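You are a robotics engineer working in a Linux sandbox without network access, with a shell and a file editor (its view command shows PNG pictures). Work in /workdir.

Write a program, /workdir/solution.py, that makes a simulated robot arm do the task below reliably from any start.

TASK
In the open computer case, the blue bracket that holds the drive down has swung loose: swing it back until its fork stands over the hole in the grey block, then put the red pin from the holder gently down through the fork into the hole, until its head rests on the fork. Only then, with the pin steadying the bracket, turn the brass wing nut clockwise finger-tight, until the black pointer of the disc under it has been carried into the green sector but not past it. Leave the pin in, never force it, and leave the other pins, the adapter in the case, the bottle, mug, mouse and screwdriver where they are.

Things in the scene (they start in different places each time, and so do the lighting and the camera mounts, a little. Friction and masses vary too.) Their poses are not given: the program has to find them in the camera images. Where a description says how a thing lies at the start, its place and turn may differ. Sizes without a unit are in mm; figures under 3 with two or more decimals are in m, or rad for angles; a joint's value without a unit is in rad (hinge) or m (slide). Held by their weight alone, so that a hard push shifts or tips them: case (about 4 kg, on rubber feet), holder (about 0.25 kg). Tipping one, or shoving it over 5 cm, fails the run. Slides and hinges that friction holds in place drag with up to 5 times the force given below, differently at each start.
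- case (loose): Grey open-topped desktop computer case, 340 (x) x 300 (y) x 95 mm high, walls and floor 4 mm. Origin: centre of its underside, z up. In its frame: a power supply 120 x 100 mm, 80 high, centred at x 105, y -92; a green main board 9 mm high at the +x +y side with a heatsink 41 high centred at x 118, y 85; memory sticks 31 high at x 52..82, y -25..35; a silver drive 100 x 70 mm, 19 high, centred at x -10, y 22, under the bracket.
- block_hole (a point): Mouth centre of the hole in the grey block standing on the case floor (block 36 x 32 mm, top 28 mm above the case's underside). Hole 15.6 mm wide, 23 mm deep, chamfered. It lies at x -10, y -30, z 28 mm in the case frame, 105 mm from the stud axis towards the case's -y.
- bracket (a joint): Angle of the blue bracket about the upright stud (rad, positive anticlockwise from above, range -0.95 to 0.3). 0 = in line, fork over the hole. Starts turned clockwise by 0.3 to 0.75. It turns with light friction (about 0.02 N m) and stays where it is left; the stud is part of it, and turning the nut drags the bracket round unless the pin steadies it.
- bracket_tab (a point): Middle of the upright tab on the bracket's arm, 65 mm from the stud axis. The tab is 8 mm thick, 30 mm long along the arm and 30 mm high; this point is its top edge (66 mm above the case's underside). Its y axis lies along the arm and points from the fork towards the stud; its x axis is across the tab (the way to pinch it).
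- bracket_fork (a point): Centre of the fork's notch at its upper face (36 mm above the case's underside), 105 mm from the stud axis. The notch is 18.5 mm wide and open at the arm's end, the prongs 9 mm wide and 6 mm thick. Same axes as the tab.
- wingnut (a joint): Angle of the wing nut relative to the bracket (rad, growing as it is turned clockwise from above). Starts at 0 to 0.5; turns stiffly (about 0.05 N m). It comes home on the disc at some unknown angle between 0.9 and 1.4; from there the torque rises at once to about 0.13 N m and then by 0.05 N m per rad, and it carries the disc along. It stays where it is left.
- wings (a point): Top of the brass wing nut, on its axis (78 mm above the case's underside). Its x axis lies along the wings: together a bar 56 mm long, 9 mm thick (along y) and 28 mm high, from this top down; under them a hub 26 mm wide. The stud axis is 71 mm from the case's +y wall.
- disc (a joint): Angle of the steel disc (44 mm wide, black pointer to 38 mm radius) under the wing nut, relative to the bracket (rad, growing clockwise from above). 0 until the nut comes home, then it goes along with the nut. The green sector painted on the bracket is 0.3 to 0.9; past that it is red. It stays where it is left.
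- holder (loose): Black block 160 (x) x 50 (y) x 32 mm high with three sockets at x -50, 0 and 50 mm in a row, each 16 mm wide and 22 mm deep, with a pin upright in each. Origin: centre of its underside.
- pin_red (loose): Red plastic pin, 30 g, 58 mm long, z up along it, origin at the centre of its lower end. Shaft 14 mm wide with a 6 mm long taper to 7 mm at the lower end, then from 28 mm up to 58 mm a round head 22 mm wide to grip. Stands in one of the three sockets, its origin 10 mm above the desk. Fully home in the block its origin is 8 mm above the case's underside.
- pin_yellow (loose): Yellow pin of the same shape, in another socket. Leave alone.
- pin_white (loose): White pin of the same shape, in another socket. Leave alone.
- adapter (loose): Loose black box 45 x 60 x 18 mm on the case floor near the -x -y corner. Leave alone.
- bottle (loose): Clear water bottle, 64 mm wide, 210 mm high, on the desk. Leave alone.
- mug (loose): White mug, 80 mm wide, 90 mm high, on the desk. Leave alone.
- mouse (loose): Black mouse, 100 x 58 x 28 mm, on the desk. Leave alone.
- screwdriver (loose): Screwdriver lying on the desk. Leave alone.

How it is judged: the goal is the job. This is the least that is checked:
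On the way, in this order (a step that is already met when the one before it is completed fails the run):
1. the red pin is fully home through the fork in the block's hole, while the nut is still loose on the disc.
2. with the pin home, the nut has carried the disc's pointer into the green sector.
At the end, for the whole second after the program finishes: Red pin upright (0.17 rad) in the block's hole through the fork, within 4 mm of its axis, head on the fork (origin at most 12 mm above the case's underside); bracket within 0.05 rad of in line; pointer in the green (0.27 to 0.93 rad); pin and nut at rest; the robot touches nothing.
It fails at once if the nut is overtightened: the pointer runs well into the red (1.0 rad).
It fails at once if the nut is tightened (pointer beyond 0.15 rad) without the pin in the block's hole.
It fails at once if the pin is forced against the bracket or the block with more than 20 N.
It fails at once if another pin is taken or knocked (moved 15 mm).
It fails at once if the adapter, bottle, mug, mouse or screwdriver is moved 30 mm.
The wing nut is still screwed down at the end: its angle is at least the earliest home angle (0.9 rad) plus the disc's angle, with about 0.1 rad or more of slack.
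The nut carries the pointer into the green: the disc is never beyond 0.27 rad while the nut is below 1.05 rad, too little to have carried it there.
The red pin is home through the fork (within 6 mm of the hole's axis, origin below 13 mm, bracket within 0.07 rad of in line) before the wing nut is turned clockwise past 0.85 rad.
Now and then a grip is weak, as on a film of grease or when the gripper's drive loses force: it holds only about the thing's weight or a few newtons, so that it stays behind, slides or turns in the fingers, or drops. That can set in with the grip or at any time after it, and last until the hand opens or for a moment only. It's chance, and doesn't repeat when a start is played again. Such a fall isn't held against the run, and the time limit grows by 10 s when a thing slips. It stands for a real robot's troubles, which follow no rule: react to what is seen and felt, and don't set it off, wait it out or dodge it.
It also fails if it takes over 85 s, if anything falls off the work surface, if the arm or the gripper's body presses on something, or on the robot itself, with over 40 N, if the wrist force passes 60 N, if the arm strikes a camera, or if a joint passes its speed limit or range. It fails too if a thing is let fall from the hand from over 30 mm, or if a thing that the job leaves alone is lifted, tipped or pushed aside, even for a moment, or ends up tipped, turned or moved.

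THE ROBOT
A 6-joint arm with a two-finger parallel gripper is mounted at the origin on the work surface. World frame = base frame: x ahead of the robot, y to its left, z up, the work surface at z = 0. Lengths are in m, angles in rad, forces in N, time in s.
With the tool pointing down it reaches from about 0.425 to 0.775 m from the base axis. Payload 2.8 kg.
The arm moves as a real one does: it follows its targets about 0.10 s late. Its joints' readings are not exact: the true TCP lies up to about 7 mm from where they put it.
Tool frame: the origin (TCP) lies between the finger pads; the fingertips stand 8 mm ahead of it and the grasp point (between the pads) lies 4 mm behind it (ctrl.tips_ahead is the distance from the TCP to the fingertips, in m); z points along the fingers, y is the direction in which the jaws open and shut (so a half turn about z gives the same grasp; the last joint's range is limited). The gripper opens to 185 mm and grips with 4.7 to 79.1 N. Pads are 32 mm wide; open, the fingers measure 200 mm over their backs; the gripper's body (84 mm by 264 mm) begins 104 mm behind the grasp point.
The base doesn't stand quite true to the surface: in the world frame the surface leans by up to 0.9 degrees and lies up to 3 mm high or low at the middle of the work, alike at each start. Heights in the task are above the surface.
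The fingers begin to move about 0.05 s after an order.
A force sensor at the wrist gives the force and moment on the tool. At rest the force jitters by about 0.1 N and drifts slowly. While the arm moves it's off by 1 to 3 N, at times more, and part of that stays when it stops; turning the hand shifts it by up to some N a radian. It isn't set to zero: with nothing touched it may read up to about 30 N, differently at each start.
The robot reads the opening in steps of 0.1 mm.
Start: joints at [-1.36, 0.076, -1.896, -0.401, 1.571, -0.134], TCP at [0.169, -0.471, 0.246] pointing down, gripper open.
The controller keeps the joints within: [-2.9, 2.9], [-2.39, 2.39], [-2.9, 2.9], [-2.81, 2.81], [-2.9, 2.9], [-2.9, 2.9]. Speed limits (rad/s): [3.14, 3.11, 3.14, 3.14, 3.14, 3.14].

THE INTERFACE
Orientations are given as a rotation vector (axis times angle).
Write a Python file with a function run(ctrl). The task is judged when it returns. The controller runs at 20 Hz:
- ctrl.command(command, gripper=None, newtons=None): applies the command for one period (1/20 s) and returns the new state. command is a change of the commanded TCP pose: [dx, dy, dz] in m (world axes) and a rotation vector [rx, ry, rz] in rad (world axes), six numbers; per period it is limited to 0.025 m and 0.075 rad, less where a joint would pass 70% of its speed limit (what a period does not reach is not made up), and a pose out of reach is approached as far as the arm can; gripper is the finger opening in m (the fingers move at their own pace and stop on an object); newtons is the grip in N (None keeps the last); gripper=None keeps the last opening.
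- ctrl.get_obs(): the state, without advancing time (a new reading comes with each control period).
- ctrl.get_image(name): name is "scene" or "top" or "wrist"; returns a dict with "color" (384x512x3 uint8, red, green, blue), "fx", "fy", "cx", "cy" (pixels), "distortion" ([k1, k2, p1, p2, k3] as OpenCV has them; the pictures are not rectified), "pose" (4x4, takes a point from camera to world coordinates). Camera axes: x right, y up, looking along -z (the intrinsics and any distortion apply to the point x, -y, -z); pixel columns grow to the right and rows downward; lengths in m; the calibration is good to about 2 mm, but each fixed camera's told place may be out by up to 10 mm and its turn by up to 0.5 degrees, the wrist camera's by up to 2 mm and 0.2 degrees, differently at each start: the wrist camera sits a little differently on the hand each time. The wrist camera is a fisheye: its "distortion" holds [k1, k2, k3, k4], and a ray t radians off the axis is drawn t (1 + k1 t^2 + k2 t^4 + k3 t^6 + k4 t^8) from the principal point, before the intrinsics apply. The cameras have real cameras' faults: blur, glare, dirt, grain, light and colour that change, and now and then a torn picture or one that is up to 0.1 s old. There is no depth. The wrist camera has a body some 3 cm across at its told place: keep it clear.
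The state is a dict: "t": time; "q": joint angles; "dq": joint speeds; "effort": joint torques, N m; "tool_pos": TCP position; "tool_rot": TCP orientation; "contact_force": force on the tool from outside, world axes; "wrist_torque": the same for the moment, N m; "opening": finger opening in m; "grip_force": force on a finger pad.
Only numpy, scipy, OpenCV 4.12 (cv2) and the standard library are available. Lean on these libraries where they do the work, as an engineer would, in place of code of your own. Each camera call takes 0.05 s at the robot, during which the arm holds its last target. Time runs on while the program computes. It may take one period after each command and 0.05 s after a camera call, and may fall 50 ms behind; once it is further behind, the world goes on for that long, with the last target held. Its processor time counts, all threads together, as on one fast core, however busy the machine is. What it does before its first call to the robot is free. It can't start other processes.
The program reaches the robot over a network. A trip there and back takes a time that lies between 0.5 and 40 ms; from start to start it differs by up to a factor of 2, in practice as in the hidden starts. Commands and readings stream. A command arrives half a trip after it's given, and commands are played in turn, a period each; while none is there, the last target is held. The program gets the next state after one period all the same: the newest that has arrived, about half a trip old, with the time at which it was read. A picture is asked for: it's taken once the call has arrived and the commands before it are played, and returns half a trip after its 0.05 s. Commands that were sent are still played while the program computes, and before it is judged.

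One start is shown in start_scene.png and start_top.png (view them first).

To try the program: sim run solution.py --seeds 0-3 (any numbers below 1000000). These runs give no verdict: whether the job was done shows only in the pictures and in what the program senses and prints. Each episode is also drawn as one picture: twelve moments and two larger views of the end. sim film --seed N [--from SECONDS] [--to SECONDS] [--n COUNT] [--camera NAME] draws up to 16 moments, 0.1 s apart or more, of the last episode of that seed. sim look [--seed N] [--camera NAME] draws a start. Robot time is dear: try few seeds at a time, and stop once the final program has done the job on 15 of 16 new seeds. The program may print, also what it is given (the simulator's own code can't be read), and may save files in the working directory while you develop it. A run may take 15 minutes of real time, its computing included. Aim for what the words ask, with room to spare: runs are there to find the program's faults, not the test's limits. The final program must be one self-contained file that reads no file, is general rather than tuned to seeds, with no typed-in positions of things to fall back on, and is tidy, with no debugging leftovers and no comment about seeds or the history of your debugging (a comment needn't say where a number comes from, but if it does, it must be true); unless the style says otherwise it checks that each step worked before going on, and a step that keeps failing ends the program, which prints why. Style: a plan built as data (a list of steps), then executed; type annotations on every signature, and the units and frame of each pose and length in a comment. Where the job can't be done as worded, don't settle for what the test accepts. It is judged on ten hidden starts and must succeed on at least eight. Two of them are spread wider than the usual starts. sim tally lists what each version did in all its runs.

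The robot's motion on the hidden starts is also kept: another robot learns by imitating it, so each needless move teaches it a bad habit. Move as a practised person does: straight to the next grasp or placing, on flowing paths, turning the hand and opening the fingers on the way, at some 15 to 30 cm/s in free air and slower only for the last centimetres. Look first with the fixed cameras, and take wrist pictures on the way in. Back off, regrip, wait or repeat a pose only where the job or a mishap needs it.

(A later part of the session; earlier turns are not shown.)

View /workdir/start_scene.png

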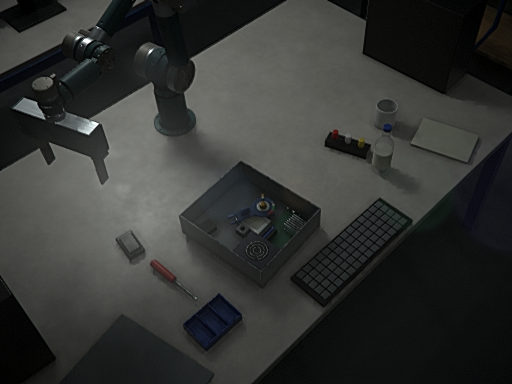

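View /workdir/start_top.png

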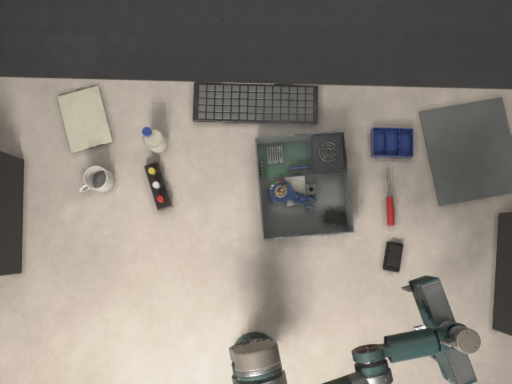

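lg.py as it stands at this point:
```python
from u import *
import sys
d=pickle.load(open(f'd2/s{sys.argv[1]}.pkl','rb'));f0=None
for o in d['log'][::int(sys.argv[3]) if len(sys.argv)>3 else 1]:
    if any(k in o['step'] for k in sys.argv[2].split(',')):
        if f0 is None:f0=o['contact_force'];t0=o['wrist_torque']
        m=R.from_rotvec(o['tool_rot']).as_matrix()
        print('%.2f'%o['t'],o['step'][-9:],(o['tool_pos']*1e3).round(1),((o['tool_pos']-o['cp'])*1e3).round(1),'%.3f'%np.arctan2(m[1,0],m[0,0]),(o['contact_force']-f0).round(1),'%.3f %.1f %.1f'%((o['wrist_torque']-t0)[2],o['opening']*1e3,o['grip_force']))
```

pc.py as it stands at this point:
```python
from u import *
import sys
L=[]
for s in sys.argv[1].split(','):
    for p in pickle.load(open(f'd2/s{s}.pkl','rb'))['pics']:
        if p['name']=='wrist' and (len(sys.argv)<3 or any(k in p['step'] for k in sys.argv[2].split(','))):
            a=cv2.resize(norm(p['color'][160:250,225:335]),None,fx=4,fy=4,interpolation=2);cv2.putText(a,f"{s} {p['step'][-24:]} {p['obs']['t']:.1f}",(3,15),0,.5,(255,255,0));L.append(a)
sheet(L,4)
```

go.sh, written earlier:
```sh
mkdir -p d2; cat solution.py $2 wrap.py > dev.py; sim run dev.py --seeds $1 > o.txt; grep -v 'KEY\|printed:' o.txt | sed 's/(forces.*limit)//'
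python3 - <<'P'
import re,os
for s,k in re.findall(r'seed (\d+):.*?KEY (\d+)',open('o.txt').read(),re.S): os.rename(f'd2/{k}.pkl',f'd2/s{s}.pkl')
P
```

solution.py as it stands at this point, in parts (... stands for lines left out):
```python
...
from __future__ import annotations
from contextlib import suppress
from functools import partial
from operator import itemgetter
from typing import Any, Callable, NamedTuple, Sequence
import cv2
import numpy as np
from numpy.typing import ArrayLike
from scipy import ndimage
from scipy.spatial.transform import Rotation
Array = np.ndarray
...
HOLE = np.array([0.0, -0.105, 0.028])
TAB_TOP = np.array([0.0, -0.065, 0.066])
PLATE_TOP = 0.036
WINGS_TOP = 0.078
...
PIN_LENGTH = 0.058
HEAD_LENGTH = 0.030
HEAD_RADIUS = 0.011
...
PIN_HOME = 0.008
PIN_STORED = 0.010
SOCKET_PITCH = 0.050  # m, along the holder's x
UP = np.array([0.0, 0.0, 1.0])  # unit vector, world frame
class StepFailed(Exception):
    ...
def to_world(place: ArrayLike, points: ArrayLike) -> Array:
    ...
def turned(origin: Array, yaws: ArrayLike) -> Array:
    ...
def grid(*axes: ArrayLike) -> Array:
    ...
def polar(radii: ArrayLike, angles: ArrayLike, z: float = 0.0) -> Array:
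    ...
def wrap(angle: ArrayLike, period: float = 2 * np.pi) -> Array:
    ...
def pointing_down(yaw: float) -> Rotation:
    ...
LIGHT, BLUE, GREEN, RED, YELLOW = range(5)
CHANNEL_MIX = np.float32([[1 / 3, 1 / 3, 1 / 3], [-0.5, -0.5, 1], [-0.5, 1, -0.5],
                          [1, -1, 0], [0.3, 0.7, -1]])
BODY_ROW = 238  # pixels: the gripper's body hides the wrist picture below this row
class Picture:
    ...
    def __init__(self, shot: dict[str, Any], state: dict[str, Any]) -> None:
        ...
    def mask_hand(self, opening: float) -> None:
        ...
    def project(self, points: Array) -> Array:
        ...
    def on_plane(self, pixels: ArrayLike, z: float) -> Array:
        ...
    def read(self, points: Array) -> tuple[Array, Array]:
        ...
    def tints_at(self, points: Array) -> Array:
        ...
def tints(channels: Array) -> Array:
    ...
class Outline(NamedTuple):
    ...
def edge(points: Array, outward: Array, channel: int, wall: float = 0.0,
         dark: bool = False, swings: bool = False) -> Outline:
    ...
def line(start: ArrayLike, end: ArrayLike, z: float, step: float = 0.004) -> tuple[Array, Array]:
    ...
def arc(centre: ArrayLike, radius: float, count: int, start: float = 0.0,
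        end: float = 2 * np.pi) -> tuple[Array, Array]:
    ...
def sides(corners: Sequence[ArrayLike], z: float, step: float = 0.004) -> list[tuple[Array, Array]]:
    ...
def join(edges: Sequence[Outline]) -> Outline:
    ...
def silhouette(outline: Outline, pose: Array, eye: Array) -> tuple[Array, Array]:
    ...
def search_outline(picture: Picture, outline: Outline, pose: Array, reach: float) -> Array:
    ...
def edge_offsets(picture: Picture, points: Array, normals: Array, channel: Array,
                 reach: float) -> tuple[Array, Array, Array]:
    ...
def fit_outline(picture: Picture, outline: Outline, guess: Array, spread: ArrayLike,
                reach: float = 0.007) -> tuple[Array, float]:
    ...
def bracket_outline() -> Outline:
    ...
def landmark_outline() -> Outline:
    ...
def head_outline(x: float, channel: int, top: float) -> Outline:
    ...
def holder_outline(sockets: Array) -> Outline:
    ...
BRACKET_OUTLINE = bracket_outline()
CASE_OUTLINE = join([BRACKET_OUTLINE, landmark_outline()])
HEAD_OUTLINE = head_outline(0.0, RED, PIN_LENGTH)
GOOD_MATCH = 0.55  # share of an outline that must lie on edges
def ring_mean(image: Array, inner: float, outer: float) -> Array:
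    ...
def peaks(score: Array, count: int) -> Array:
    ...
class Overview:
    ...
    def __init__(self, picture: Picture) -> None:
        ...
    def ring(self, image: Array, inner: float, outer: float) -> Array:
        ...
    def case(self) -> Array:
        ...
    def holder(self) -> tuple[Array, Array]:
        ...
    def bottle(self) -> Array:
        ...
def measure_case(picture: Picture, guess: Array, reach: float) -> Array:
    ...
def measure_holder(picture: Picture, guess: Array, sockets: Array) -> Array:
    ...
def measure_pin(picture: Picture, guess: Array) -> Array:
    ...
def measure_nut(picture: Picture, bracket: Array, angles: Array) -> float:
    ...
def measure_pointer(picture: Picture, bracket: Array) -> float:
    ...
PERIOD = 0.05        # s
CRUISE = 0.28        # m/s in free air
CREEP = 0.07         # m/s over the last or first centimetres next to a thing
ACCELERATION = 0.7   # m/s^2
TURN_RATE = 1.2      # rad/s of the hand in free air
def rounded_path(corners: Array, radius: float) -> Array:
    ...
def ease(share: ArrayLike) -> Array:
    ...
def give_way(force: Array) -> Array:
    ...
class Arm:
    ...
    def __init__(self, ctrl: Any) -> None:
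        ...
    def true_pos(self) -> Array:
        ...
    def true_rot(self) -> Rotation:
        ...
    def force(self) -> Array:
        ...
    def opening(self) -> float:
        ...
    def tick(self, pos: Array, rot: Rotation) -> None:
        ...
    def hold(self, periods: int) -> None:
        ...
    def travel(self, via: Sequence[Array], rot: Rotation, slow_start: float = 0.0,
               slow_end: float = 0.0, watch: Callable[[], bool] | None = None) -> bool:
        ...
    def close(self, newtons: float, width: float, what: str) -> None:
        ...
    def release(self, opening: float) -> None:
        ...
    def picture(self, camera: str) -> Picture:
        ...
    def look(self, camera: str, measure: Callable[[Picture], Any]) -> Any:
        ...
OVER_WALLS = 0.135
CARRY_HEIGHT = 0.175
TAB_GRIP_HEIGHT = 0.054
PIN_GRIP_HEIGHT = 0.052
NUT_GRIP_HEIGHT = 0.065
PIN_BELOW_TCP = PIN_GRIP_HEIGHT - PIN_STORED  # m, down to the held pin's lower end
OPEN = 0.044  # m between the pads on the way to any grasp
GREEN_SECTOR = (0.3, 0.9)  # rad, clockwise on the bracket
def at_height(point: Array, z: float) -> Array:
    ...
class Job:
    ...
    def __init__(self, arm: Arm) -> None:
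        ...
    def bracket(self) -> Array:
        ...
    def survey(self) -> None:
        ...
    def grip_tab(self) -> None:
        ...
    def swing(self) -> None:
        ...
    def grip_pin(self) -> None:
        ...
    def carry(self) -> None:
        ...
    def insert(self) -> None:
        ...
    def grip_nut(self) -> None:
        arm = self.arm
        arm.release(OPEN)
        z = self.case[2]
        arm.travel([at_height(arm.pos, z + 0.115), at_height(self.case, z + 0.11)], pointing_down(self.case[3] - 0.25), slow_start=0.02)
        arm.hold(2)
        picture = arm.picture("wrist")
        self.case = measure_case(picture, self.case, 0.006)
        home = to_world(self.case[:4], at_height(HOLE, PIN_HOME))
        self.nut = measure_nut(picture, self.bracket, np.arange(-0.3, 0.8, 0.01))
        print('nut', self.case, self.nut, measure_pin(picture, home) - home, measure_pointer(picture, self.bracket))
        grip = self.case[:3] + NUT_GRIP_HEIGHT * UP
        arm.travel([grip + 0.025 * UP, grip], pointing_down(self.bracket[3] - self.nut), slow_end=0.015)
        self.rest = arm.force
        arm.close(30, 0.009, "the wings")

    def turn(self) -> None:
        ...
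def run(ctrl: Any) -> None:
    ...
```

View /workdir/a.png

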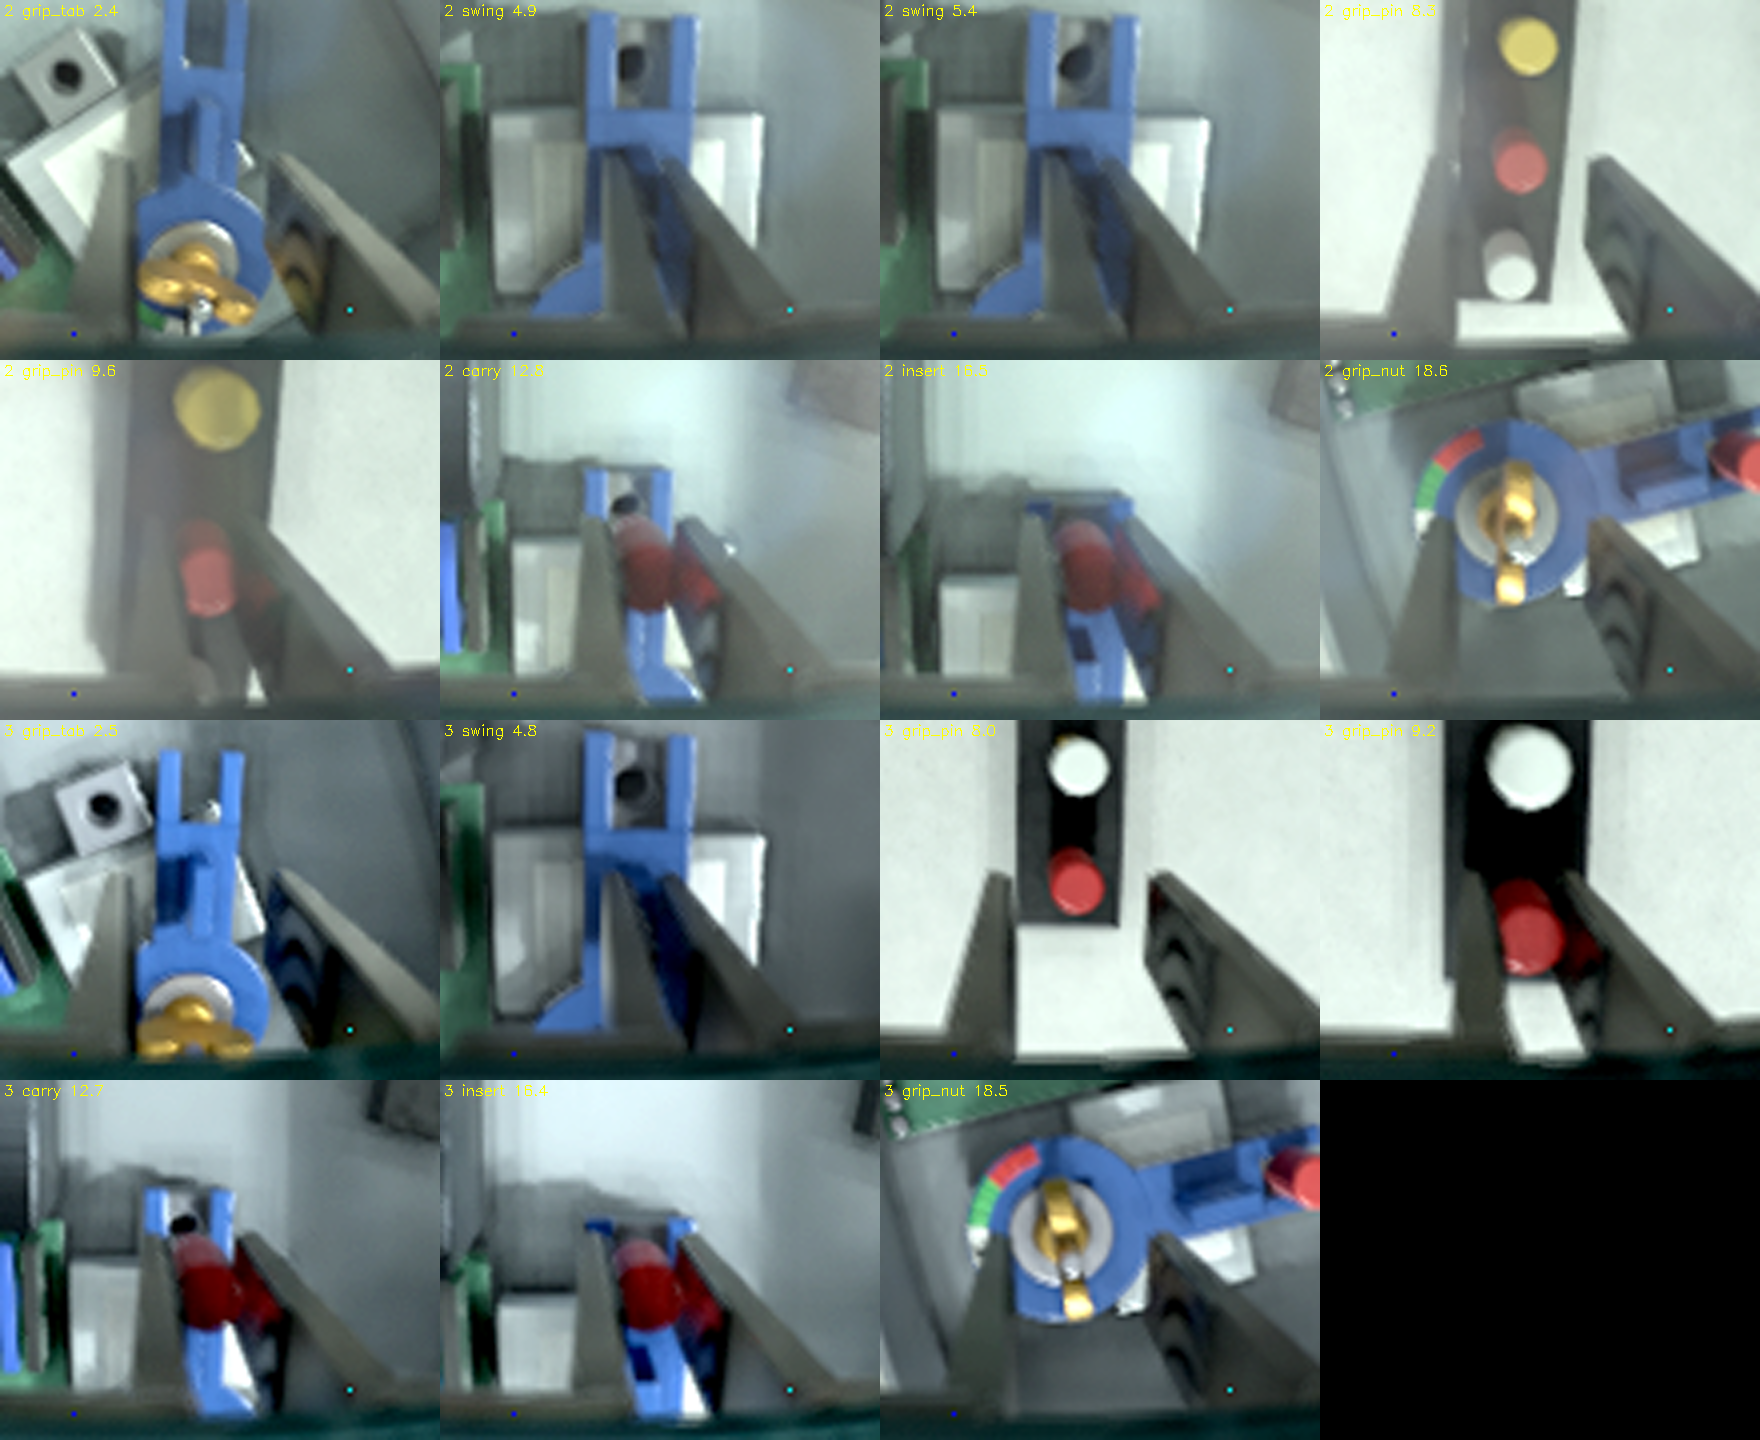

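```bash
cd /workdir; python3 lg.py 2 swing 2; python3 lg.py 2 grip_pin,carry | sed -n '52,100p'; sed -i 's/ - home, measure_pointer(picture, self.bracket))/ - home)/' solution.py; bash go.sh 4-6; python3 pc.py 4,5,6 nut,turn,carry; python3 -c "import matplotlib"; python3 lg.py 4 turn
```

View /workdir/a.png

```text
3.67 swing [ 421.4 -147.9   53. ] [-0.3  0.8  0.6] -2.384 [0. 0. 0.] 0.000 8.2 10.0
3.77 swing [ 421.4 -147.9   53.1] [-2.   2.4  0.6] -2.373 [ 2.3  1.9 -0.8] -0.060 8.4 10.1
3.88 swing [ 422.1 -148.8   53.1] [-4.1  3.9  0.7] -2.339 [ 2.1  1.9 -5.5] -0.076 8.8 10.2
3.98 swing [ 424.5 -151.1   53.1] [-5.2  4.4  0.7] -2.287 [ 0.3  0.1 -4.6] -0.084 8.8 10.1
4.08 swing [ 427.8 -154.    53.1] [-6.   4.3  0.7] -2.221 [-0.3 -1.2 -3.6] -0.072 8.7 10.1
4.17 swing [ 431.8 -157.    53.1] [-6.6  4.   0.6] -2.146 [-2.8 -1.7 -2.7] -0.062 8.6 10.0
4.28 swing [ 436.3 -159.8   53.1] [-6.8  3.4  0.6] -2.066 [-2.  -2.1 -1.9] -0.055 8.6 10.0
4.38 swing [ 440.9 -162.2   53.1] [-6.7  2.7  0.6] -1.986 [-1.9 -0.7 -2. ] -0.035 8.4 10.0
4.47 swing [ 445.3 -164.2   53. ] [-6.2  1.9  0.6] -1.913 [ 0.2  5.9 -0.5] -0.010 8.4 10.0
4.58 swing [ 449.2 -165.6   53. ] [-5.2  0.9  0.5] -1.850 [0.4 8.2 0.5] 0.002 8.3 10.0
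4.67 swing [ 452.2 -166.4   53. ] [-3.9  0.   0.5] -1.802 [-0.5  5.5  0.6] 0.024 8.3 10.0
4.78 swing [ 454.  -166.8   53. ] [-2.3 -0.5  0.5] -1.774 [-0.6  3.8 -0.5] 0.016 8.3 10.0
4.96 swing [ 454.4 -166.9   53. ] [-2.  -0.7  0.5] -1.766 [-1.4  2.7 -0.2] -0.013 8.3 10.0
5.06 swing [ 454.4 -166.9   53. ] [-2.8 -0.6  0.5] -1.763 [-1.2  2.8 -0.5] -0.002 8.4 10.0
5.16 swing [ 455. -167.   53.] [-2.9 -0.6  0.5] -1.753 [-1.2  2.6 -0.4] -0.015 8.4 10.0
5.26 swing [ 455.8 -167.2   53. ] [-2.3 -0.7  0.5] -1.742 [-1.3  2.7 -0.4] -0.005 8.3 10.0
7.99 grip_pin [435.  309.6 147.7] [  1.2 -13.7  12.1] -0.177 [-3.   0.8  5.1] 0.098 44.0 0.0
8.04 grip_pin [434.  316.5 143.9] [ 0.3 -8.3 11.6] -0.172 [-2.9  1.1  4.4] 0.097 44.0 0.0
8.09 grip_pin [433.7 321.1 139.7] [-0.  -3.9  9. ] -0.170 [-2.7  0.6  5. ] 0.097 44.0 0.0
8.14 grip_pin [433.6 323.3 135.7] [-0.1 -1.7  6.2] -0.169 [-3.  -0.2  3.2] 0.107 44.0 0.0
8.19 grip_pin [434.3 324.4 133.4] [ 0.5 -0.7  3.8] -0.170 [-2.3 -0.6  3.1] 0.104 44.0 0.0
8.24 grip_pin [435.1 324.8 132.5] [ 1.3 -0.3  2.9] -0.170 [-2.6 -0.6  3.4] 0.088 44.0 0.0
8.38 grip_pin [435.4 325.  132.3] [1.8 0.1 3.6] -0.171 [-2.7 -0.9  4. ] 0.102 44.0 0.0
8.43 grip_pin [435.2 324.9 132. ] [1.9 0.3 5.9] -0.171 [-2.3 -1.1  4.1] 0.107 44.0 0.0
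8.47 grip_pin [435.2 324.9 131.5] [2.4 0.8 9.7] -0.171 [-2.  -1.2  5. ] 0.108 44.0 0.0
8.53 grip_pin [435.2 324.9 129.8] [ 3.   1.5 14. ] -0.171 [-2.3 -1.1  5.2] 0.093 44.0 0.0
8.57 grip_pin [434.8 324.7 126.1] [ 3.4  2.1 18.1] -0.171 [-2.2 -1.2  4.6] 0.096 44.0 0.0
8.62 grip_pin [434.  324.2 120.5] [ 3.6  2.6 22.1] -0.171 [-2.5 -1.   4.8] 0.104 44.0 0.0
8.68 grip_pin [433.1 323.7 113.3] [ 3.5  2.9 25.5] -0.171 [-2.3 -0.4  5.1] 0.085 44.0 0.0
8.72 grip_pin [432.1 323.1 104.4] [ 3.1  3.  25.7] -0.171 [-1.3 -0.9  4.1] 0.111 44.0 0.0
8.78 grip_pin [430.7 322.3  94.1] [ 2.1  2.6 22.9] -0.171 [-2.3 -1.2  3.9] 0.103 44.0 0.0
8.82 grip_pin [429.  321.3  83.6] [ 0.6  1.9 18.1] -0.171 [-2.9 -1.2  3.3] 0.095 44.0 0.0
8.88 grip_pin [427.5 320.5  74.5] [-0.7  1.2 13. ] -0.171 [-2.5 -1.2  2.4] 0.113 44.0 0.0
8.93 grip_pin [426.6 320.   67.4] [-1.5  0.8  9.4] -0.171 [-2.8 -0.8  2.4] 0.102 44.0 0.0
8.97 grip_pin [426.3 319.8  62.4] [-1.7  0.7  7.9] -0.171 [-2.5 -1.1  3.2] 0.108 44.0 0.0
9.03 grip_pin [426.5 319.9  58.9] [-1.5  0.8  7.9] -0.171 [-3.  -1.5  3.4] 0.094 44.0 0.0
9.07 grip_pin [427.  320.1  56. ] [-1.   1.   7.7] -0.170 [-2.7 -0.7  4.1] 0.096 44.0 0.0
9.12 grip_pin [427.4 320.   53.1] [-0.6  0.9  5.8] -0.170 [-2.3 -1.5  3.8] 0.108 44.0 0.0
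9.18 grip_pin [427.4 319.6  50.3] [-0.6  0.5  2.9] -0.170 [-2.4 -0.9  3.2] 0.094 44.0 0.0
9.22 grip_pin [427.2 319.2  48.3] [-0.8  0.1  0.9] -0.171 [-2.3 -1.1  2.5] 0.096 44.0 0.0
9.28 grip_pin [427.3 319.   47.6] [-0.7 -0.1  0.3] -0.171 [-2.4 -1.1  3.1] 0.106 42.6 0.0
9.32 grip_pin [427.6 318.9  47.8] [-0.3 -0.2  0.5] -0.171 [-2.2 -0.8  4.3] 0.102 36.4 0.0
9.38 grip_pin [427.8 318.9  47.9] [-0.2 -0.2  0.6] -0.172 [-2.5 -0.8  4.2] 0.100 28.0 0.0
9.43 grip_pin [427.9 318.8  47.9] [-0.1 -0.3  0.6] -0.172 [-2.7 -0.8  4.1] 0.103 21.5 20.0
9.47 grip_pin [428.  318.7  47.9] [-0.  -0.4  0.6] -0.172 [-2.7 -0.8  4.1] 0.107 21.5 20.0
9.60 carry [428.  318.6  47.9] [ 0.1 -0.5 -1.2] -0.172 [-2.8 -1.   4.2] 0.102 21.5 20.0
9.65 carry [428.1 318.6  47.9] [ 0.1 -0.5 -2.9] -0.172 [-2.7 -0.8  4.1] 0.099 21.5 20.0
9.70 carry [428.1 318.6  48.4] [ 0.1 -0.5 -5.9] -0.172 [-2.  -0.7  4.1] 0.093 21.5 20.0
9.75 carry [427.3 318.1  49.3] [-0.7 -1.  -8.5] -0.172 [-1.6 -0.4  2.2] 0.104 21.5 20.0
9.80 carry [426.1 317.5  51.2] [ -1.9  -1.6 -10.1] -0.172 [-2.  -0.9  2.4] 0.113 21.5 20.0
9.85 carry [425.5 317.2  54.4] [ -2.5  -1.9 -10.5] -0.172 [-2.3 -1.   2.3] 0.104 21.5 20.0
9.90 carry [425.8 317.3  58.6] [ -2.2  -1.8 -10.8] -0.172 [-2.6 -1.3  3. ] 0.098 21.5 20.0
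9.95 carry [426.4 317.7  63.2] [ -1.6  -1.4 -12.5] -0.172 [-2.4 -1.   3.3] 0.110 21.5 20.0
10.00 carry [426.7 317.9  68. ] [ -1.3  -1.2 -15.7] -0.172 [-2.8 -0.6  3.6] 0.100 21.5 20.0
10.05 carry [426.5 317.8  73.6] [ -1.5  -1.3 -19.9] -0.172 [-2.3 -0.8  2.9] 0.100 21.5 20.0
10.10 carry [426.2 317.6  80.5] [ -1.8  -1.5 -24.5] -0.172 [-2.2 -1.4  2.1] 0.119 21.5 20.0
10.15 carry [425.9 317.4  89.3] [ -2.   -1.6 -29. ] -0.176 [-3.  -1.   1.9] 0.088 21.5 20.0
10.20 carry [425.9 317.4 100. ] [ -2.2  -0.2 -32.1] -0.183 [-2.9 -1.4  2.2] 0.109 21.5 20.0
10.25 carry [426.  317.2 112.6] [ -2.2   3.7 -32.8] -0.194 [-2.6 -1.4  2.8] 0.110 21.5 20.0
10.30 carry [426.5 316.3 126.6] [ -1.9   9.4 -29.8] -0.208 [-1.9 -0.3  2.6] 0.107 21.5 20.0
10.35 carry [427.5 313.6 140.9] [ -1.4  15.7 -23.8] -0.225 [-2.4  0.2  4. ] 0.109 21.5 20.0
10.40 carry [428.5 308.5 153.7] [ -0.7  22.4 -16.9] -0.244 [-2.7  0.6  4.9] 0.105 21.5 20.0
10.45 carry [429.5 300.6 164. ] [-0.3 28.2 -9.8] -0.265 [-4.1 -0.2  3.8] 0.099 21.5 20.0
10.50 carry [431.7 290.7 172.7] [ 1.3 32.2 -1.9] -0.291 [-2.4  0.8  5.7] 0.124 21.5 20.0
10.55 carry [433.6 278.5 178.4] [ 2.7 34.1  3.8] -0.320 [-1.6 -0.   5.5] 0.102 21.5 20.0
seed 4: ran (24.89 s, 0.08 s of it while the program computed)
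  peaks : {'wrist_N': 15.7, 'joint_speed': 0.42}
    swing [ 0.5522 -0.0719 -0.0027 -0.1483 -0.4153] [ 0.5524 -0.0719 -0.0018 -0.1499 -0.0199] [-0.0008  0.0001 -0.0123] [0.0003 0.0004 0.    ]
    swing [ 0.5524 -0.0719 -0.0018 -0.1499 -0.0199] [ 0.5524 -0.0719 -0.0018 -0.1491 -0.0017] [-0.0009  0.0001 -0.0123] [0. 0. 0.]
    pin [0.3809 0.2468 0.0051] [0.3809 0.2468 0.0051] 1.3322676295501878e-15
    held [ 0.0003 -0.0002  0.0425] [0.3805 0.2468 0.0476]
    over [ 0.553  -0.0715 -0.002  -0.1518 -0.0055] [ 0.0021 -0.0011  0.0425]
    seat [ 0.5374 -0.1759  0.0476] [ 0.0004 -0.0005 -0.0011]
    nut [ 0.5521 -0.0724 -0.0037 -0.1439 -0.0086] 2.7755575615628914e-16 [ 0.0003  0.0001 -0.    ]
    end [ 0.552  -0.072  -0.0059 -0.0954 -0.0849] 1.68 0.6500000000000008
seed 5: ran (24.4 s, 0.07 s of it while the program computed)
  peaks : {'wrist_N': 17.47, 'joint_speed': 0.45}
    swing [ 0.5591  0.1587 -0.0033 -0.1006 -0.7275] [ 0.5597  0.1582 -0.0022 -0.1011 -0.0351] [-0.0008  0.0009 -0.0125] [-0.0004 -0.0001  0.    ]
    swing [ 0.5597  0.1582 -0.0022 -0.1011 -0.0351] [ 0.5596  0.1581 -0.002  -0.0993  0.0104] [-0.0006  0.0007 -0.0126] [-0. -0.  0.]
    pin [0.5268 0.3144 0.005 ] [0.527  0.3146 0.005 ] 1.3322676295501878e-15
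    held [-0.0001 -0.0005  0.0427] [0.527  0.3141 0.0476]
    over [ 0.5604  0.1583 -0.0025 -0.1002  0.0102] [ 0.0013 -0.0016  0.0427]
    seat [0.5503 0.0529 0.0475] [ 0.0004 -0.0005 -0.0011]
    nut [ 0.5612  0.1585 -0.0036 -0.098   0.0052] 0.4700000000000007 [ 0.0003  0.0003 -0.    ]
    end [ 0.5599  0.1576 -0.0033 -0.099  -0.038 ] 1.6600000000000001 0.4700000000000007
seed 6: ran (24.39 s, 0.06 s of it while the program computed)
  peaks : {'wrist_N': 14.73, 'joint_speed': 0.45}
    swing [ 0.4793 -0.0343 -0.0008  0.1722 -0.7584] [ 0.4789 -0.034   0.0008  0.167  -0.0253] [-0.0012  0.0011 -0.013 ] [-0.0002 -0.0004  0.    ]
    swing [ 0.4789 -0.034   0.0008  0.167  -0.0253] [ 0.4789 -0.0341  0.0009  0.1671  0.0147] [-0.0011  0.0009 -0.013 ] [0. 0. 0.]
    pin [0.6812 0.2104 0.0065] [0.6816 0.2102 0.0065] 1.3322676295501878e-15
    held [-0.0003 -0.0003  0.0427] [0.6817 0.2099 0.0492]
    over [ 0.4799 -0.0335  0.0005  0.167   0.0162] [ 0.0011 -0.0012  0.0427]
    seat [ 0.4975 -0.1379  0.0502] [ 0.0002 -0.0001 -0.0014]
    nut [ 0.4784 -0.0346 -0.0009  0.1722  0.0113] 0.31000000000000055 [ 0.0005 -0.0001 -0.    ]
    end [ 0.4793 -0.0336 -0.0022  0.1174  0.0152] 1.68 0.5800000000000007
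seed 4 drawn, picture: /workdir/pics/film_22_4.png
seed 5 drawn, picture: /workdir/pics/film_22_5.png
seed 6 drawn, picture: /workdir/pics/film_22_6.png
3 run
18.96 turn [552.2 -72.2  61.7] [0.1 0.2 0.4] -0.152 [0. 0. 0.] 0.000 8.8 30.0
19.01 turn [552.2 -72.2  61.7] [0.1 0.2 0.4] -0.152 [-0.1  0.3  0.2] 0.011 8.8 30.0
19.06 turn [552.2 -72.2  61.7] [0.1 0.2 0.4] -0.152 [-0.2  0.7  0.3] 0.006 8.8 30.0
19.11 turn [552.2 -72.2  61.7] [0.1 0.2 0.4] -0.152 [-0.3  0.9  0.2] 0.016 8.8 30.0
19.16 turn [552.1 -72.2  61.7] [0.1 0.2 0.4] -0.158 [0.  1.6 0.4] 0.021 8.8 30.0
19.21 turn [552.2 -72.2  61.7] [0.1 0.1 0.4] -0.165 [-0.3  1.6  0.3] 0.024 8.8 30.0
19.26 turn [552.2 -72.2  61.7] [0.1 0.1 0.4] -0.174 [-0.3  1.6  0.1] 0.023 8.8 30.0
19.31 turn [552.2 -72.2  61.7] [0.1 0.  0.4] -0.185 [0.1 1.7 0.3] 0.012 8.8 30.0
19.36 turn [552.2 -72.2  61.7] [ 0.1 -0.   0.4] -0.198 [-0.4  2.1  0.7] 0.018 8.8 30.0
19.41 turn [552.2 -72.2  61.7] [ 0.1 -0.1  0.4] -0.212 [-0.4  2.1  0.5] 0.025 8.8 30.0
19.46 turn [552.2 -72.2  61.7] [ 0.1 -0.1  0.4] -0.228 [-0.5  2.7  0.3] 0.025 8.8 30.0
19.51 turn [552.2 -72.2  61.7] [ 0.1 -0.2  0.4] -0.246 [-0.4  2.6  0.4] 0.033 8.8 30.0
19.56 turn [552.2 -72.2  61.7] [ 0.2 -0.3  0.4] -0.265 [-0.2  2.9  0.4] 0.035 8.8 30.0
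19.61 turn [552.2 -72.2  61.7] [ 0.2 -0.4  0.4] -0.285 [-0.3  3.1  0.4] 0.038 8.8 30.0
19.66 turn [552.2 -72.2  61.7] [ 0.2 -0.4  0.4] -0.308 [-0.4  3.   0.3] 0.034 8.8 30.0
19.71 turn [552.2 -72.2  61.7] [ 0.2 -0.5  0.4] -0.331 [-0.4  3.3  0.1] 0.051 8.8 30.0
19.76 turn [552.2 -72.2  61.7] [ 0.2 -0.6  0.4] -0.356 [-0.5  3.7 -0.3] 0.046 8.8 30.0
19.81 turn [552.2 -72.1  61.7] [ 0.2 -0.7  0.4] -0.383 [-0.5  4.3  0.3] 0.043 8.8 30.0
19.86 turn [552.2 -72.1  61.7] [ 0.3 -0.8  0.4] -0.410 [-0.3  4.1  0.1] 0.047 8.8 30.0
19.91 turn [552.2 -72.1  61.7] [ 0.3 -0.9  0.4] -0.439 [-0.   4.3  0.1] 0.069 8.8 30.0
19.96 turn [552.2 -72.1  61.7] [ 0.3 -1.   0.4] -0.469 [-0.2  4.1 -0.2] 0.066 8.8 30.0
20.01 turn [552.2 -72.1  61.7] [ 0.3 -1.2  0.4] -0.499 [ 0.5  3.9 -0.3] 0.095 8.8 30.0
20.06 turn [552.2 -72.1  61.7] [ 0.3 -1.3  0.4] -0.531 [0.3 4.5 0.1] 0.079 8.8 30.0
20.11 turn [552.2 -72.1  61.7] [ 0.3 -1.4  0.4] -0.564 [ 0.5  5.4 -0.4] 0.073 8.8 30.0
20.16 turn [552.2 -72.1  61.7] [ 0.3 -1.5  0.4] -0.597 [0.6 4.8 0.2] 0.088 8.8 30.0
20.21 turn [552.2 -72.   61.7] [ 0.3 -1.7  0.4] -0.631 [ 0.6  5.2 -0.1] 0.097 8.8 30.0
20.26 turn [552.2 -72.   61.7] [ 0.3 -1.8  0.4] -0.666 [ 0.7  5.5 -0.8] 0.103 8.8 30.0
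20.31 turn [552.2 -72.   61.7] [ 0.3 -2.   0.5] -0.702 [ 1.2  5.5 -0.8] 0.112 8.8 30.0
20.36 turn [552.2 -72.   61.7] [ 0.3 -2.1  0.4] -0.738 [ 0.8  5.4 -1. ] 0.116 8.8 30.0
20.41 turn [552.2 -72.   61.8] [ 0.3 -2.2  0.5] -0.775 [ 1.8  5.8 -1. ] 0.105 8.8 30.0
20.46 turn [552.3 -72.   61.8] [ 0.3 -2.4  0.5] -0.812 [ 1.5  6.2 -0.9] 0.132 8.8 30.0
20.51 turn [552.3 -72.   61.8] [ 0.2 -2.6  0.5] -0.849 [ 1.8  5.4 -1.5] 0.141 8.8 30.0
20.56 turn [552.3 -71.9  61.8] [ 0.2 -2.7  0.5] -0.887 [ 2.3  3.8 -2.4] 0.121 8.8 30.0
20.61 turn [552.3 -71.9  61.8] [ 0.2 -2.8  0.5] -0.924 [ 2.3  3.4 -2.5] 0.125 8.8 30.0
20.66 turn [552.3 -71.9  61.8] [ 0.1 -2.8  0.5] -0.962 [ 2.6  3.2 -2.8] 0.135 8.8 30.0
20.71 turn [552.3 -71.8  61.8] [ 0.1 -2.9  0.5] -1.001 [ 2.9  2.  -3. ] 0.132 8.8 30.0
20.76 turn [552.3 -71.8  61.8] [ 0.1 -3.   0.5] -1.039 [ 3.5  1.7 -4.1] 0.142 8.8 30.0
20.81 turn [552.3 -71.8  61.8] [ 0.  -3.   0.5] -1.077 [ 3.7  1.  -3.6] 0.146 8.8 30.0
20.86 turn [552.3 -71.8  61.8] [-0.  -3.   0.5] -1.114 [ 4.5  1.5 -4.5] 0.160 8.8 30.0
20.91 turn [552.3 -71.7  61.8] [-0.1 -3.1  0.5] -1.152 [ 4.3  1.3 -4.4] 0.188 8.8 30.0
20.96 turn [552.4 -71.7  61.8] [-0.2 -3.1  0.5] -1.190 [ 4.9  1.3 -4.7] 0.191 8.8 30.0
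21.01 turn [552.4 -71.7  61.8] [-0.3 -3.1  0.5] -1.227 [ 5.5  1.  -5.7] 0.233 8.8 30.0
21.06 turn [552.4 -71.7  61.8] [-0.4 -3.2  0.5] -1.263 [ 6.2  0.4 -5.7] 0.272 8.8 30.0
21.11 turn [552.4 -71.6  61.8] [-0.5 -3.2  0.5] -1.300 [ 6.8  0.3 -6.2] 0.259 8.8 30.0
21.16 turn [552.4 -71.6  61.8] [-0.7 -3.2  0.5] -1.336 [ 7.7  0.3 -6.3] 0.260 8.8 30.0
21.21 turn [552.4 -71.6  61.8] [-0.8 -3.2  0.5] -1.371 [ 8.3 -0.2 -7.1] 0.272 8.8 30.0
21.26 turn [552.4 -71.6  61.8] [-1.1 -3.3  0.5] -1.405 [ 6.5  1.  -6. ] 0.282 8.8 30.0
21.31 turn [552.4 -71.6  61.8] [-1.2 -3.3  0.5] -1.439 [ 7.7  0.5 -6.4] 0.292 8.8 30.0
21.36 turn [552.4 -71.6  61.8] [-1.3 -3.3  0.5] -1.472 [ 6.  1. -8.] 0.291 8.8 30.0
21.41 turn [552.5 -71.6  61.9] [-1.4 -3.4  0.6] -1.505 [ 5.7  0.8 -9.3] 0.282 8.8 30.0
21.46 turn [552.5 -71.6  61.9] [-1.5 -3.4  0.6] -1.536 [  5.1   0.9 -10.5] 0.283 8.8 30.0
21.51 turn [552.5 -71.6  61.9] [-1.6 -3.5  0.6] -1.567 [  3.4   1.1 -11.7] 0.296 8.8 30.0
21.56 turn [552.5 -71.6  61.9] [-1.6 -3.5  0.6] -1.596 [  4.2   0.7 -11.4] 0.295 8.8 30.0
21.61 turn [552.6 -71.6  61.9] [-1.7 -3.6  0.6] -1.625 [  4.3   0.4 -12.2] 0.304 8.8 30.0
21.66 turn [552.6 -71.6  61.9] [-1.7 -3.6  0.6] -1.652 [  4.6   0.8 -12.3] 0.303 8.8 30.0
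21.71 turn [552.6 -71.6  61.9] [-1.8 -3.7  0.6] -1.678 [  4.4   0.5 -12.5] 0.302 8.8 30.0
21.76 turn [552.6 -71.6  61.9] [-1.9 -3.7  0.6] -1.703 [  3.    0.6 -11.2] 0.318 8.8 30.0
21.81 turn [552.7 -71.6  61.9] [-1.9 -3.7  0.6] -1.726 [ 1.4  1.1 -9. ] 0.328 8.8 30.0
21.86 turn [552.7 -71.6  61.9] [-1.8 -3.8  0.6] -1.748 [ 0.6  1.5 -9. ] 0.327 8.8 30.0
21.91 turn [552.7 -71.6  61.9] [-1.8 -3.8  0.6] -1.768 [ 0.7  0.9 -8.5] 0.323 8.8 30.0
21.96 turn [552.7 -71.6  61.9] [-1.8 -3.8  0.6] -1.787 [ 0.9  1.3 -8.6] 0.320 8.8 30.0
22.01 turn [552.8 -71.6  61.9] [-1.8 -3.9  0.6] -1.805 [ 1.4  1.6 -8.8] 0.306 8.8 30.0
22.06 turn [552.8 -71.6  61.9] [-1.8 -3.9  0.6] -1.820 [ 1.3  1.3 -9.1] 0.308 8.8 30.0
22.11 turn [552.8 -71.6  61.9] [-1.8 -4.   0.6] -1.834 [ 1.2  1.  -9. ] 0.303 8.8 30.0
22.16 turn [552.8 -71.6  61.9] [-1.8 -4.   0.6] -1.846 [ 1.5  0.8 -9.1] 0.321 8.8 30.0
22.21 turn [552.8 -71.6  61.9] [-1.8 -4.   0.6] -1.857 [ 1.5  1.  -9.3] 0.314 8.8 30.0
22.26 turn [552.8 -71.6  61.9] [-1.8 -4.1  0.6] -1.865 [ 1.5  1.3 -9. ] 0.331 8.8 30.0
22.31 turn [552.8 -71.6  61.9] [-1.9 -4.1  0.6] -1.871 [ 1.2  1.2 -9.2] 0.320 8.8 30.0
22.36 turn [552.8 -71.6  61.9] [-1.9 -4.1  0.6] -1.875 [ 1.1  1.  -8.9] 0.317 8.8 30.0
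22.41 turn [552.8 -71.6  61.9] [-1.9 -4.2  0.6] -1.878 [ 0.9  1.1 -8.8] 0.319 8.8 30.0
22.54 turn [552.8 -71.6  61.9] [-1.9 -4.2  0.6] -1.879 [ 0.7  0.8 -8.7] 0.325 8.8 30.0
22.59 turn [552.9 -71.5  61.9] [-1.8 -4.1  0.6] -1.879 [-4.   3.2 -0.8] 0.131 9.6 0.2
22.64 turn [553.  -71.3  62. ] [-1.7 -3.9  0.7] -1.879 [-4.9  3.8 -0.3] 0.112 15.2 0.0
22.69 turn [553.2 -70.9  62.1] [-1.5 -3.5 -0.1] -1.879 [-5.   3.5 -0.4] 0.117 23.3 0.0
22.74 turn [553.5 -70.4  62.2] [-1.2 -3.  -2.6] -1.878 [-5.1  3.5 -0.1] 0.136 32.3 0.0
22.79 turn [553.4 -69.8  62.1] [-1.2 -2.4 -6.2] -1.877 [-5.   3.8  0. ] 0.120 41.5 0.0
22.84 turn [552.8 -69.1  62.1] [-1.9 -1.7 -9.6] -1.876 [-5.1  3.6 -1.6] 0.118 50.8 0.0
22.89 turn [552.6 -68.5  64.1] [ -2.1  -1.1 -11.2] -1.875 [-5.   3.3 -1.3] 0.127 60.3 0.0
22.94 turn [553.  -68.3  67.9] [ -1.7  -0.8 -11.4] -1.874 [-4.9  3.1 -1.1] 0.140 69.6 0.0
22.99 turn [553.7 -68.1  72.5] [ -1.   -0.7 -12.6] -1.874 [-5.   3.8 -0.3] 0.113 76.3 0.0
23.04 turn [554.1 -68.   77.3] [ -0.6  -0.6 -15.3] -1.873 [-4.7  3.9 -0.4] 0.118 78.7 0.0
23.09 turn [554.1 -67.8  82.4] [ -0.6  -0.4 -19.3] -1.873 [-5.3  3.6 -1.2] 0.122 79.6 0.0
23.14 turn [553.7 -67.7  88.7] [ -1.   -0.3 -22.3] -1.873 [-4.9  3.7 -1.7] 0.118 79.9 0.0
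23.19 turn [553.6 -67.6  96.7] [ -1.1  -0.2 -21.9] -1.873 [-5.2  3.7 -1.7] 0.115 80.0 0.0
23.24 turn [554.  -67.7 106. ] [ -0.7  -0.3 -18.4] -1.873 [-5.3  4.  -0.1] 0.106 80.0 0.0
23.29 turn [554.8 -67.9 115.3] [  0.2  -0.5 -13.1] -1.873 [-5.   4.2  0.5] 0.114 80.0 0.0
23.34 turn [555.6 -68.  123.1] [ 0.9 -0.6 -7.6] -1.873 [-4.7  3.8  0.7] 0.120 80.0 0.0
23.39 turn [556.  -68.1 128.8] [ 1.4 -0.7 -2.5] -1.873 [-4.8  3.4  1. ] 0.123 80.0 0.0
23.44 turn [556.1 -68.1 132.1] [ 1.4 -0.7  0.8] -1.873 [-4.6  3.5  1. ] 0.122 80.0 0.0
23.49 turn [555.9 -68.1 133.3] [ 1.2 -0.7  2. ] -1.873 [-4.8  3.5  0.5] 0.121 80.0 0.0
Traceback (most recent call last):
  File "<string>", line 1, in <module>
    import matplotlib
ModuleNotFoundError: No module named 'matplotlib'
```

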